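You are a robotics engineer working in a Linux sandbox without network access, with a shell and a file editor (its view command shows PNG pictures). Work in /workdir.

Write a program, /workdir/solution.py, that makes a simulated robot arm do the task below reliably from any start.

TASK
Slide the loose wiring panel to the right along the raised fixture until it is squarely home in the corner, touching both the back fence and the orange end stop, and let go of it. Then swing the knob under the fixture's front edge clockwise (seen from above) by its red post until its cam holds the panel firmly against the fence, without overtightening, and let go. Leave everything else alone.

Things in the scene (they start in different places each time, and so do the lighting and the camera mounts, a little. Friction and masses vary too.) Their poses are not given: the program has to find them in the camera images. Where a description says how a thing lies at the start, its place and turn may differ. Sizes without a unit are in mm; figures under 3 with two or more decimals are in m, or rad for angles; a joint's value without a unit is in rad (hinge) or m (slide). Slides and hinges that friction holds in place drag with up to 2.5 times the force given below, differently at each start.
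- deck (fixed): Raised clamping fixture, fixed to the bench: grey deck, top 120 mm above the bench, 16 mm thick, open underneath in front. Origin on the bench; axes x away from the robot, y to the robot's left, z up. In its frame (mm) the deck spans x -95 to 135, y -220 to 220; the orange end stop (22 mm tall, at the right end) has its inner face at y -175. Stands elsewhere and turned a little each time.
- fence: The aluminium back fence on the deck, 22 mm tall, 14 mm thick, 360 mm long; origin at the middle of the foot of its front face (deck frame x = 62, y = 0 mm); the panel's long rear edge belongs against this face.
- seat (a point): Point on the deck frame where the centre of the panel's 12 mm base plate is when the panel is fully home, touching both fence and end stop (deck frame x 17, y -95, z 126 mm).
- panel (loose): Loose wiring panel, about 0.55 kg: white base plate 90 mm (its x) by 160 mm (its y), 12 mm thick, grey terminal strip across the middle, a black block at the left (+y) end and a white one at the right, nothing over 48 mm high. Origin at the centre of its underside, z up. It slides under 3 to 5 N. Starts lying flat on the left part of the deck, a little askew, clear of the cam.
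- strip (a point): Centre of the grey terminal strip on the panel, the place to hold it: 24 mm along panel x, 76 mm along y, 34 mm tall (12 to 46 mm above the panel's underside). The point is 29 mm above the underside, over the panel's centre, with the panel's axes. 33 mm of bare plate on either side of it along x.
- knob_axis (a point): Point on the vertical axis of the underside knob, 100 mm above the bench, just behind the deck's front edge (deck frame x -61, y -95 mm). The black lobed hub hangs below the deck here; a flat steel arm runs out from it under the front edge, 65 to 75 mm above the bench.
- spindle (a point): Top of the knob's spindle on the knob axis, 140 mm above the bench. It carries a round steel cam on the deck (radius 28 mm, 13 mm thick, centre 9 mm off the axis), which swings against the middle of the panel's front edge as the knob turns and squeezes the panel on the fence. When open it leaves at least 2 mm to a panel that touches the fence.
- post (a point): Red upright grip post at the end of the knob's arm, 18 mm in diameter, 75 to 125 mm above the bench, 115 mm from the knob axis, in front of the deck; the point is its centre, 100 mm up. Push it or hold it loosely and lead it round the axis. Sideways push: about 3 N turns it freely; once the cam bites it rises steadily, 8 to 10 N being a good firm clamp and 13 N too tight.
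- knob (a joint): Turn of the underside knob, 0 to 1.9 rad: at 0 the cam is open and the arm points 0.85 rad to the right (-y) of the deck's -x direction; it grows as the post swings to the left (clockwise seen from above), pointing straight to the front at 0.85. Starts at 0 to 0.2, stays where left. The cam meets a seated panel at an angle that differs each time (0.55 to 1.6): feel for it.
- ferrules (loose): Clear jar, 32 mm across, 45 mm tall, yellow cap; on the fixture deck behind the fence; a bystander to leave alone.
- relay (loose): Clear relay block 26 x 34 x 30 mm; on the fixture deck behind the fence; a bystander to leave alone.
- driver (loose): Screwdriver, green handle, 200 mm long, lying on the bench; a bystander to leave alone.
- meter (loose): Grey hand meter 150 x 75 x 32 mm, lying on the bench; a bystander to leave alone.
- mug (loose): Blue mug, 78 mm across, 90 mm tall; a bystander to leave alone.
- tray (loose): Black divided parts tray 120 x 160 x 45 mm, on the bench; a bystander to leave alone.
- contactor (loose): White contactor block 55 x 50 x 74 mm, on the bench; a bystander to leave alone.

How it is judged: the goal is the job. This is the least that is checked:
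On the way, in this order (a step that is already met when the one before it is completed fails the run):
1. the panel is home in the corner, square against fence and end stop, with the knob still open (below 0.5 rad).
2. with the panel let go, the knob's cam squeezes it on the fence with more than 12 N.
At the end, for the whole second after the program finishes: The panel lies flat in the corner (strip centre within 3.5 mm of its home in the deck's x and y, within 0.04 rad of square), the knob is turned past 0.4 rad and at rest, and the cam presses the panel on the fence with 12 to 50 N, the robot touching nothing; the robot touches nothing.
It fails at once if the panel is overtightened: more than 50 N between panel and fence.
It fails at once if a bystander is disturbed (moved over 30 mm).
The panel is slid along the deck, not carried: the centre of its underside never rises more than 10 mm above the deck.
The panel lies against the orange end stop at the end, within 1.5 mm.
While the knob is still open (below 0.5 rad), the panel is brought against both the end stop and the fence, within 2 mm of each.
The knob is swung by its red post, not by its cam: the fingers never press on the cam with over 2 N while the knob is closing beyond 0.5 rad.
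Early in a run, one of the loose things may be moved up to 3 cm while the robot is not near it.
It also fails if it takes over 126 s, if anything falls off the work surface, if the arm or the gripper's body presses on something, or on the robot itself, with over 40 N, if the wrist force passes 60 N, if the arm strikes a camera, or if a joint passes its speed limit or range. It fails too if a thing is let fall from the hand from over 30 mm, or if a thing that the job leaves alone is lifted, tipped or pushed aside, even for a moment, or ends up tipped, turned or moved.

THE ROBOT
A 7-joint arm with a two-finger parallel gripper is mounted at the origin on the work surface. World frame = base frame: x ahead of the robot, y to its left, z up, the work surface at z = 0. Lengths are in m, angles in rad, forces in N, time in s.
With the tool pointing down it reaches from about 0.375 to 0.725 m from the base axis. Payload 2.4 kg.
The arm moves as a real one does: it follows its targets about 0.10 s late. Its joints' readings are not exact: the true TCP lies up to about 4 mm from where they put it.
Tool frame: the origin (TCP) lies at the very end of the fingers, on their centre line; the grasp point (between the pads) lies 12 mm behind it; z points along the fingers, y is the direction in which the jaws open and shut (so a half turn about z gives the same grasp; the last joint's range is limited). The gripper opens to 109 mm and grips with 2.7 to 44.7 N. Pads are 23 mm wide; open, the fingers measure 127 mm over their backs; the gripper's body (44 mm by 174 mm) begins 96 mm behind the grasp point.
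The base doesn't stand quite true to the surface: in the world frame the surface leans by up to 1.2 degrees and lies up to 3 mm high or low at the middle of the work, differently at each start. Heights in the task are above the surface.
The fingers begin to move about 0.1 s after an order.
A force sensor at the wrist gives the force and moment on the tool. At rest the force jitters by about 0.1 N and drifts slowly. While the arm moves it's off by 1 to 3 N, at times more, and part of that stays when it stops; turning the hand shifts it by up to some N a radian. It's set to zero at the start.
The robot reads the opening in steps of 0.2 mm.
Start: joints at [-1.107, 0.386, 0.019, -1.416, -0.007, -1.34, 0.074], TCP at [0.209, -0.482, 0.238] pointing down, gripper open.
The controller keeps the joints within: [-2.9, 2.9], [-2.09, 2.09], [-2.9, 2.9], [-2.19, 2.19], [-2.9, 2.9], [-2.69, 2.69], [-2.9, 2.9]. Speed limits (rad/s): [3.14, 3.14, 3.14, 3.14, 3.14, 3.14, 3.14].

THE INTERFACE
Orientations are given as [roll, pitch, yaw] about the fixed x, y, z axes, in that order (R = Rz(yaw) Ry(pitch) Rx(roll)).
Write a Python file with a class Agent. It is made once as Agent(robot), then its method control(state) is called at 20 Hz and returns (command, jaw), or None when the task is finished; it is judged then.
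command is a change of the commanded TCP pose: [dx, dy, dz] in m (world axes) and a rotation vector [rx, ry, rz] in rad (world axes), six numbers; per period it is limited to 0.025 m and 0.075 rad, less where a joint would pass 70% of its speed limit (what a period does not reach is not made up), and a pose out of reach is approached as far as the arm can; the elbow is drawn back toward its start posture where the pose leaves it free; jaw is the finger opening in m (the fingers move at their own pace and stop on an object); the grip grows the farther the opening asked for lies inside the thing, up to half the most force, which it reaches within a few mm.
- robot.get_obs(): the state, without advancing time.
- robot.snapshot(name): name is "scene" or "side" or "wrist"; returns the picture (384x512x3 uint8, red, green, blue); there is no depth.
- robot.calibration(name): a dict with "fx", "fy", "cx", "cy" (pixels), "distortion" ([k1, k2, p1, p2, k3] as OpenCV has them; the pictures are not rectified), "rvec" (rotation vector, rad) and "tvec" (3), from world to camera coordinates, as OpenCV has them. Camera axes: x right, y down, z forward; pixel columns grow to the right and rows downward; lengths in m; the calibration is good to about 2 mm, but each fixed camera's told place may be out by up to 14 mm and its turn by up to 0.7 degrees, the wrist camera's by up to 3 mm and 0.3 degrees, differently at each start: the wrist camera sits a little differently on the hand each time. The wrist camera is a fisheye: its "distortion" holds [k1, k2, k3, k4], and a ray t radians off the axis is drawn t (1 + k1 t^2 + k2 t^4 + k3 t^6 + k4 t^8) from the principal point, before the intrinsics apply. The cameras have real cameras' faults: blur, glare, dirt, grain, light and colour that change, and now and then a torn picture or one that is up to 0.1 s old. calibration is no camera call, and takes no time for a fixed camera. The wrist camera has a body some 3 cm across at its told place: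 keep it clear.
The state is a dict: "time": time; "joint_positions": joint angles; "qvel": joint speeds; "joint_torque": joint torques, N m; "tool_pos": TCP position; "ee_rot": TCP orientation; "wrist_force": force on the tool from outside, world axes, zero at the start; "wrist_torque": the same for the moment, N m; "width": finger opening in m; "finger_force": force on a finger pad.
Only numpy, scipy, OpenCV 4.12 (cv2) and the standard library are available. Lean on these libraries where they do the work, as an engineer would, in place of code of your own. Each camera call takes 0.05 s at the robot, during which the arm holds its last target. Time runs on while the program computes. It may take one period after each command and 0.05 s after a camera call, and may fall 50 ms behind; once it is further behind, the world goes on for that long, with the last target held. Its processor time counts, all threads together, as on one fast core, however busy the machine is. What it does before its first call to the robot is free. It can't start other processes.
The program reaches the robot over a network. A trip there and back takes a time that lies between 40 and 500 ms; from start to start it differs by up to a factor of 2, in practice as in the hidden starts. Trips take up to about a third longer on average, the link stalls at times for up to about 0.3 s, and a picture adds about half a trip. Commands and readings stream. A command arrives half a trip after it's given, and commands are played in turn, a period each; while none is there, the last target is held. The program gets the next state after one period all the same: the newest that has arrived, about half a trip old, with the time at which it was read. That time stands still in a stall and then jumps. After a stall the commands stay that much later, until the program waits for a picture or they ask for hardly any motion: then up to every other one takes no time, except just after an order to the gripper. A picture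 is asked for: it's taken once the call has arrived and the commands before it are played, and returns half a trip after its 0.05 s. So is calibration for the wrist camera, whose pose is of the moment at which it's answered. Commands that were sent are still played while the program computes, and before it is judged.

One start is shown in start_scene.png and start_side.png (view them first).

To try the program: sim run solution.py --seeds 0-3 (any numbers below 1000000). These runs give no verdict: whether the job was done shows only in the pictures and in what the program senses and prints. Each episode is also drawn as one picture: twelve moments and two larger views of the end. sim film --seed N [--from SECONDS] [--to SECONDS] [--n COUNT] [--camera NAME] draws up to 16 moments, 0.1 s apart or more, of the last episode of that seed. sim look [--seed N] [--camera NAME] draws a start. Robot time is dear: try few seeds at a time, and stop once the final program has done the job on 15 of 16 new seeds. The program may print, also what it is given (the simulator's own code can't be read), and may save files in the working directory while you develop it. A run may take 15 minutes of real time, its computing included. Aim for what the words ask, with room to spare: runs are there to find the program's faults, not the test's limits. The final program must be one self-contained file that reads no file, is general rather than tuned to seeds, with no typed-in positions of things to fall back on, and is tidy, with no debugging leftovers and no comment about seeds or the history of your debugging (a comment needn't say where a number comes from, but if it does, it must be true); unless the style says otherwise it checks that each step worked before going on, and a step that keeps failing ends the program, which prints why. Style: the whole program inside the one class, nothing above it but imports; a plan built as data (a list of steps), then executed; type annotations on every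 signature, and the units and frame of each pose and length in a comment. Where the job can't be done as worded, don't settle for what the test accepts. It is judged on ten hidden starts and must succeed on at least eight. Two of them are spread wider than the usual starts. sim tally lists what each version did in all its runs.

View /workdir/start_scene.png

View /workdir/start_side.png

```bash
cd /workdir; ls -la; sim --help; sim run --help; sim look --help; sim film --help; nproc; python3 -c "import sys;print(sys.version)"; pip list 2>/dev/null
```

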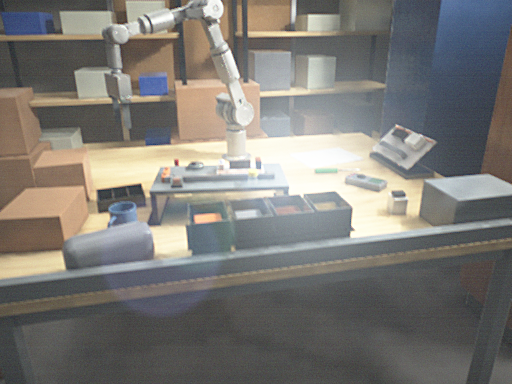

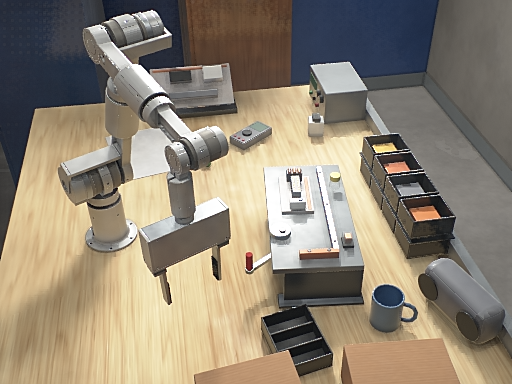

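```text
total 604
drwxr-xr-x  3 agent agent   4096 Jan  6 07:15 .
drwxr-xr-x 23 root  root    4096 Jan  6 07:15 ..
drwxr-xr-x  2 agent agent   4096 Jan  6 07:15 pics
-rw-r--r--  1 agent agent 323943 Jan  1  1970 start_scene.png
-rw-r--r--  1 agent agent 276665 Jan  1  1970 start_side.png
usage: sim [-h] {run,look,film,tally} ...

positional arguments:
  {run,look,film,tally}

options:
  -h, --help            show this help message and exit
usage: sim run [-h] [--seeds SEEDS] [--film] program

positional arguments:
  program

options:
  -h, --help     show this help message and exit
  --seeds SEEDS
  --film
usage: sim look [-h] [--seed SEED] [--camera CAMERA]

options:
  -h, --help       show this help message and exit
  --seed SEED
  --camera CAMERA
usage: sim film [-h] [--seed SEED] [--from START] [--to STOP] [--n N]
                [--camera CAMERA]

options:
  -h, --help       show this help message and exit
  --seed SEED
  --from START
  --to STOP
  --n N
  --camera CAMERA
4
3.13.15 (main, Aug  5 2026, 12:25:43) [GCC 15.3.0]
```

```bash
cd /workdir; sim look --seed 1 --camera side; sim look --seed 2 --camera side;sim look --seed 1 --camera wrist; sim look --seed 3; ls pics; sim tally; python3 -c "import scipy,numpy,cv2;print(scipy.__version__,numpy.__version__,cv2.__version__)"
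```

```text
picture: /workdir/pics/look_1.png
picture: /workdir/pics/look_2.png
picture: /workdir/pics/look_3.png
picture: /workdir/pics/look_4.png
look_1.png
look_2.png
look_3.png
look_4.png
no runs yet
1.16.1 2.3.5 4.12.0
```

View /workdir/pics/look_1.png

View /workdir/pics/look_2.png

View /workdir/pics/look_3.png

View /workdir/pics/look_4.png

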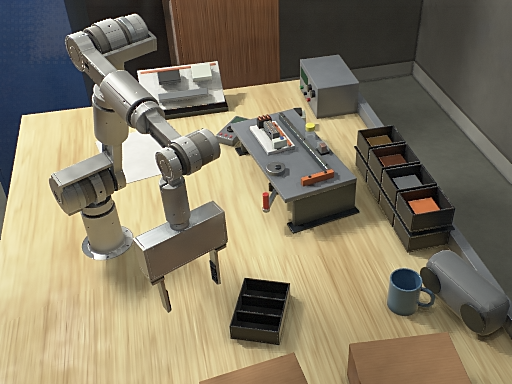

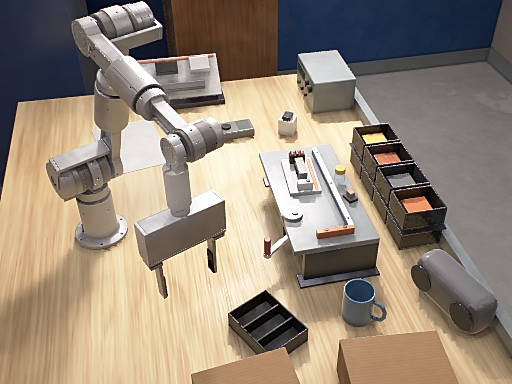

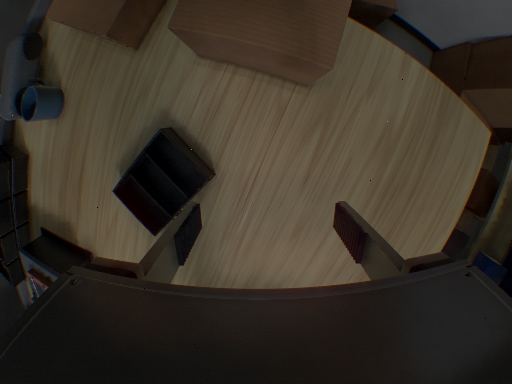

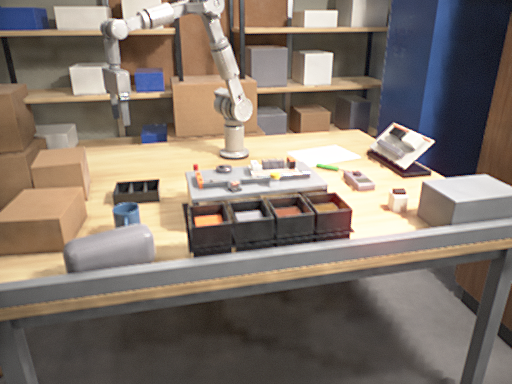

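```bash
cd /workdir; mkdir -p dev; cat > dev/p0.py <<'E'
import numpy as np, cv2, pickle, time
from scipy.spatial.transform import Rotation as R
class Agent:
    def __init__(s, robot):
        s.r=robot
    def control(s, st):
        np.set_printoptions(precision=4,suppress=True)
        print(st)
        d={}
        for n in ['scene','side','wrist']:
            c=s.r.calibration(n); im=s.r.snapshot(n); d[n]=(c,im)
            Rc=R.from_rotvec(c['rvec']).as_matrix(); p=-Rc.T@np.array(c['tvec'])
            print(n,c,p, s.r.get_obs()['time'])
        Rt=R.from_euler('xyz',st['ee_rot']).as_matrix()
        print(Rt); print(Rt.T@(p-st['tool_pos'])); print(Rt.T@Rc.T)
        pickle.dump(d,open('/workdir/dev/p0_%d.pkl'%(time.time()*10%1e6),'wb'))
        return None
E
sim run dev/p0.py --seeds 1; ls dev pics
```

```text
seed 1: ran (2.78 s)
  peaks (forces smoothed over 0.04 s; joint_speed as a share of its limit): {'wrist_N': 0.03, 'joint_speed': 0.0}
  printed:
    {'time': 0.0, 'joint_positions': array([-1.1094,  0.3857,  0.0219, -1.4193, -0.0047, -1.3404,  0.0753]), 'qvel': array([-0.0025, -0.0005,  0.0021,  0.002 ,  0.0002,  0.0014,  0.0013]), 'joint_torque': array([  0.2884, -23.848 ,  -0.8397,   8.5298,  -0.3625,   0.0277,
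             0.0277]), 'tool_pos': array([ 0.209 , -0.4801,  0.2372]), 'ee_rot': array([-3.1382,  0.004 , -1.1633]), 'wrist_force': array([0., 0., 0.]), 'wrist_torque': array([ 0.0024, -0.0055,  0.0016]), 'finger_force': 0.0, 'width': 0.108942}
    scene {'fx': 391.672, 'fy': 391.672, 'cx': 253.02800000000002, 'cy': 173.652, 'distortion': array([0., 0., 0., 0., 0.]), 'rvec': array([ 1.5791,  1.2534, -0.8756]), 'tvec': array([-0.12  , -0.0757,  1.8874])} [ 1.7812 -0.3062  0.5619] 0.2833
    side {'fx': 608.48, 'fy': 608.48, 'cx': 278.21999999999997, 'cy': 183.02, 'distortion': array([0.0874, 0.    , 0.    , 0.    , 0.    ]), 'rvec': array([ 2.2166, -0.2912,  0.0857]), 'tvec': array([-0.4928,  0.165 ,  1.7576])} [ 0.2199 -1.3747  1.1921] 0.7
    wrist {'fx': 239.5616, 'fy': 239.71200000000002, 'cx': 258.94, 'cy': 179.5864, 'distortion': array([-0.0207, -0.0039,  0.0027, -0.0013]), 'rvec': array([-0.6221,  3.0064,  0.3873]), 'tvec': array([0.0112, 0.4741, 0.5517])} [ 0.2457 -0.5454  0.4141] 1.3417
    [[ 0.3963 -0.9181  0.0016]
     [-0.9181 -0.3963  0.005 ]
     [-0.004  -0.0034 -1.    ]]
    [ 0.0738 -0.0084 -0.1772]
    [[ 0.     -0.9686 -0.2487]
     [ 1.      0.0003 -0.001 ]
     [ 0.001  -0.2487  0.9686]]
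1 run
dev:
p0.py
p0_197854.pkl

pics:
look_1.png
look_2.png
look_3.png
look_4.png
```

```bash
cd /workdir; cat > dev/t0.py <<'E'
import pickle,glob,cv2,numpy as np
d=pickle.load(open(glob.glob('dev/p0_*.pkl')[0],'rb'))
c,im=d['side']
K=np.array([[c['fx'],0,c['cx']],[0,c['fy'],c['cy']],[0,0,1]])
Rc=cv2.Rodrigues(c['rvec'])[0]; p=-Rc.T@c['tvec']
def bp(u,v,z):
    n=cv2.undistortPoints(np.array([[[u,v]]],float),K,c['distortion'])[0,0]; r=Rc.T@[*n,1]
    return (p+r*(z-p[2])/r[2]).round(3)
print('post',bp(266,200,.1),bp(249,261,.1),bp(268,246,.1))
print('stop',bp(303,180,.142),bp(333,171,.142))
print('cam',bp(276,166,.135),bp(281,232,.135))
cv2.imwrite('dev/a.png',cv2.resize(im[80:260,200:400,::-1],None,fx=5,fy=5,interpolation=cv2.INTER_CUBIC))
E
python3 dev/t0.py
```

View /workdir/dev/a.png

```text
post [ 0.459 -0.073  0.1  ] [ 0.364 -0.295  0.1  ] [ 0.422 -0.256  0.1  ]
stop [ 0.569 -0.067  0.142] [ 0.662 -0.052  0.142]
cam [0.514 0.028 0.135] [ 0.459 -0.251  0.135]
```

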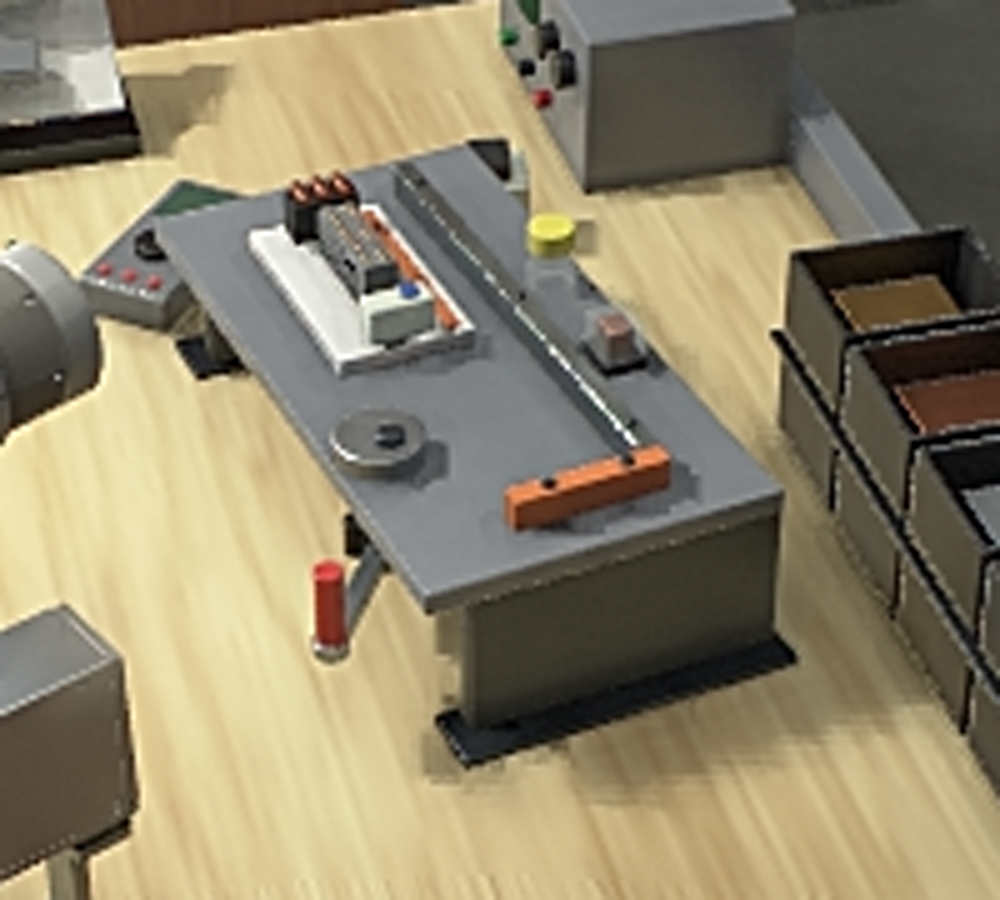

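```bash
cd /workdir; cat > dev/p1.py <<'E'
import numpy as np, cv2, pickle, time, glob
from scipy.spatial.transform import Rotation as R
class Agent:
    def __init__(s, robot):
        s.r=robot; s.g=s.run(); s.d=[]
    def control(s, st):
        s.st=st
        return next(s.g,None)
    def shot(s,n):
        im=s.r.snapshot(n); c=s.r.calibration(n); s.d.append((n,c,im,s.r.get_obs()))
    def move(s,p,yaw):
        Rg=R.from_euler('xyz',[np.pi,0,yaw]); dp=np.array(p)-s.p; dr=(Rg*s.R.inv()).as_rotvec()
        n=int(max(np.linalg.norm(dp)/.012,np.linalg.norm(dr)/.04,6))
        u=np.diff((1-np.cos(np.linspace(0,np.pi,n+1)))/2)
        for k in u: yield np.r_[dp*k,dr*k],.109
        s.p=np.array(p); s.R=Rg
        for k in range(16): yield np.zeros(6),.109
        print(round(s.st['time'],2),p,s.st['tool_pos'],s.st['ee_rot'],s.st['joint_positions'],s.st['wrist_force'])
    def run(s):
        np.set_printoptions(precision=4,suppress=True,linewidth=200)
        s.p=s.st['tool_pos'].copy(); s.R=R.from_euler('xyz',s.st['ee_rot'])
        s.shot('side'); s.shot('scene')
        yield from s.move([.3,-.42,.33],-1.2)
        yield from s.move([.52,-.1,.33],-1.57); s.shot('wrist')
        yield from s.move([.52,.05,.25],-1.57); s.shot('wrist')
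        yield from s.move([.48,.0,.33],0); s.shot('wrist')
        yield from s.move([.48,.0,.24],0); s.shot('wrist')
        yield from s.move([.33,-.0,.24],0)
        pickle.dump(s.d,open('/workdir/dev/p1_%d.pkl'%len(glob.glob('/workdir/dev/p1_*pkl')),'wb'))
E
sim run dev/p1.py --seeds 0; sim run dev/p1.py --seeds 1;sim run dev/p1.py --seeds 2; ls dev
cat > dev/t1.py <<'E'
import pickle,glob,cv2,numpy as np
for k,f in enumerate(sorted(glob.glob('dev/p1_*.pkl'))):
    d=pickle.load(open(f,'rb'))
    w=[x[2][:,:,::-1] for x in d if x[0]=='wrist']
    cv2.imwrite('dev/w%d.png'%k,cv2.resize(np.vstack([np.hstack(w[:2]),np.hstack(w[2:])]),None,fx=1.5,fy=1.5,interpolation=cv2.INTER_CUBIC))
E
python3 dev/t1.py
```

```text
seed 0: ran (16.35 s)
  peaks (forces smoothed over 0.04 s; joint_speed as a share of its limit): {'wrist_N': 2.52, 'joint_speed': 0.42}
  printed:
    2.17 [0.3, -0.42, 0.33] [ 0.2968 -0.4214  0.3309] [ 3.1386 -0.0024 -1.2064] [-0.9301  0.3336  0.0676 -1.229  -0.0257 -1.5784  0.3399] [-0.2907 -0.0418 -0.2087]
    4.58 [0.52, -0.1, 0.33] [ 0.5174 -0.1022  0.3303] [ 3.1392 -0.0029 -1.5764] [-0.2256  0.3516  0.1563 -1.2025 -0.0567 -1.5935  1.4966] [ 1.2909 -0.5535 -0.1455]
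    6.92 [0.52, 0.05, 0.25] [0.5171 0.0477 0.2501] [ 3.1384 -0.003  -1.5762] [ 0.0703  0.3544  0.1335 -1.4256 -0.0495 -1.3684  1.7819] [ 0.9937 -0.3181  0.0477]
    10.52 [0.48, 0.0, 0.33] [ 0.4772 -0.002   0.3304] [ 3.1388 -0.0025 -0.0051] [-0.0695  0.2314  0.1901 -1.3697 -0.0465 -1.5423  0.122 ] [-3.8847 -1.4746 -0.0582]
    12.51 [0.48, 0.0, 0.24] [ 0.4776 -0.0018  0.2405] [ 3.1388 -0.0031 -0.0054] [-0.006   0.2713  0.1042 -1.5728 -0.0321 -1.2962  0.1085] [-3.8916 -1.1396 -0.0744]
    14.72 [0.33, -0.0, 0.24] [ 0.328  -0.0011  0.2401] [ 3.1392 -0.0033 -0.0028] [ 0.1037 -0.0265  0.0046 -1.9252 -0.0028 -1.2398  0.112 ] [-3.9716 -1.8625  0.0984]
seed 0 drawn, picture: /workdir/pics/film_2_0.png
1 run
seed 1: ran (15.54 s)
  peaks (forces smoothed over 0.04 s; joint_speed as a share of its limit): {'wrist_N': 2.28, 'joint_speed': 0.42}
  printed:
    2.04 [0.3, -0.42, 0.33] [ 0.2979 -0.4221  0.3319] [ 3.138  -0.0043 -1.2031] [-0.9294  0.335   0.069  -1.2243 -0.0275 -1.5802  0.3385] [ 0.1961  0.3817 -0.0061]
    4.45 [0.52, -0.1, 0.33] [ 0.5189 -0.1034  0.3313] [ 3.137  -0.0042 -1.5724] [-0.2239  0.3576  0.1535 -1.1911 -0.0581 -1.601   1.491 ] [-1.0279 -0.425   0.0773]
    6.63 [0.52, 0.05, 0.25] [0.5191 0.0478 0.251 ] [ 3.1367 -0.0046 -1.569 ] [ 0.0737  0.36    0.1302 -1.415  -0.0503 -1.3754  1.7747] [-0.6801 -0.304   0.0184]
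    10.07 [0.48, 0.0, 0.33] [ 0.4796 -0.0018  0.3317] [ 3.1381 -0.005   0.0012] [-0.0658  0.2351  0.187  -1.3612 -0.0474 -1.5447  0.116 ] [ 1.0689  2.7671 -0.131 ]
    11.9 [0.48, 0.0, 0.24] [ 0.4798 -0.0016  0.2414] [ 3.1381 -0.0044  0.0013] [-0.0052  0.2744  0.1044 -1.5658 -0.0333 -1.2988  0.1028] [0.8816 2.7848 0.2736]
    13.97 [0.33, -0.0, 0.24] [ 0.3297 -0.0017  0.2412] [ 3.1385 -0.0037  0.0005] [ 0.1046 -0.0237  0.002  -1.9194 -0.0036 -1.2425  0.1073] [1.2748 2.5169 0.0618]
seed 1 drawn, picture: /workdir/pics/film_3_1.png
1 run
seed 2: ran (15.63 s)
  peaks (forces smoothed over 0.04 s; joint_speed as a share of its limit): {'wrist_N': 2.65, 'joint_speed': 0.42}
  printed:
    2.06 [0.3, -0.42, 0.33] [ 0.2973 -0.4228  0.3322] [ 3.138  -0.0061 -1.2061] [-0.9293  0.3343  0.0669 -1.2247 -0.0274 -1.5787  0.3398] [ 0.3251 -0.2211 -0.2807]
    4.44 [0.52, -0.1, 0.33] [ 0.5177 -0.1033  0.3327] [ 3.1391 -0.0082 -1.5761] [-0.2226  0.3526  0.1546 -1.1949 -0.0616 -1.5998  1.497 ] [ 0.0255 -0.2405 -0.1254]
    6.63 [0.52, 0.05, 0.25] [0.5173 0.0465 0.2522] [ 3.1376 -0.0084 -1.576 ] [ 0.0742  0.3551  0.1298 -1.4192 -0.0534 -1.3759  1.7826] [-0.314  -0.3633 -0.1768]
    10.07 [0.48, 0.0, 0.33] [ 0.4776 -0.0031  0.3327] [ 3.1386 -0.0079 -0.005 ] [-0.0692  0.2285  0.1867 -1.3671 -0.046  -1.5424  0.1188] [ 0.0009  0.8563 -0.1571]
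    11.96 [0.48, 0.0, 0.24] [ 0.4778 -0.003   0.2427] [ 3.1386 -0.0083 -0.0053] [-0.0053  0.2676  0.1003 -1.5717 -0.0314 -1.2958  0.1051] [0.0555 1.0456 0.2749]
    14.07 [0.33, -0.0, 0.24] [ 0.3279 -0.0024  0.2425] [ 3.1391 -0.0078 -0.0033] [ 0.1033 -0.0313  0.0016 -1.9229 -0.0034 -1.2425  0.1093] [0.2657 0.8841 0.095 ]
seed 2 drawn, picture: /workdir/pics/film_4_2.png
1 run
a.png
p0.py
p0_197854.pkl
p1.py
p1_0.pkl
p1_1.pkl
p1_2.pkl
t0.py
```

View /workdir/dev/w0.png

View /workdir/dev/w1.png

View /workdir/dev/w2.png

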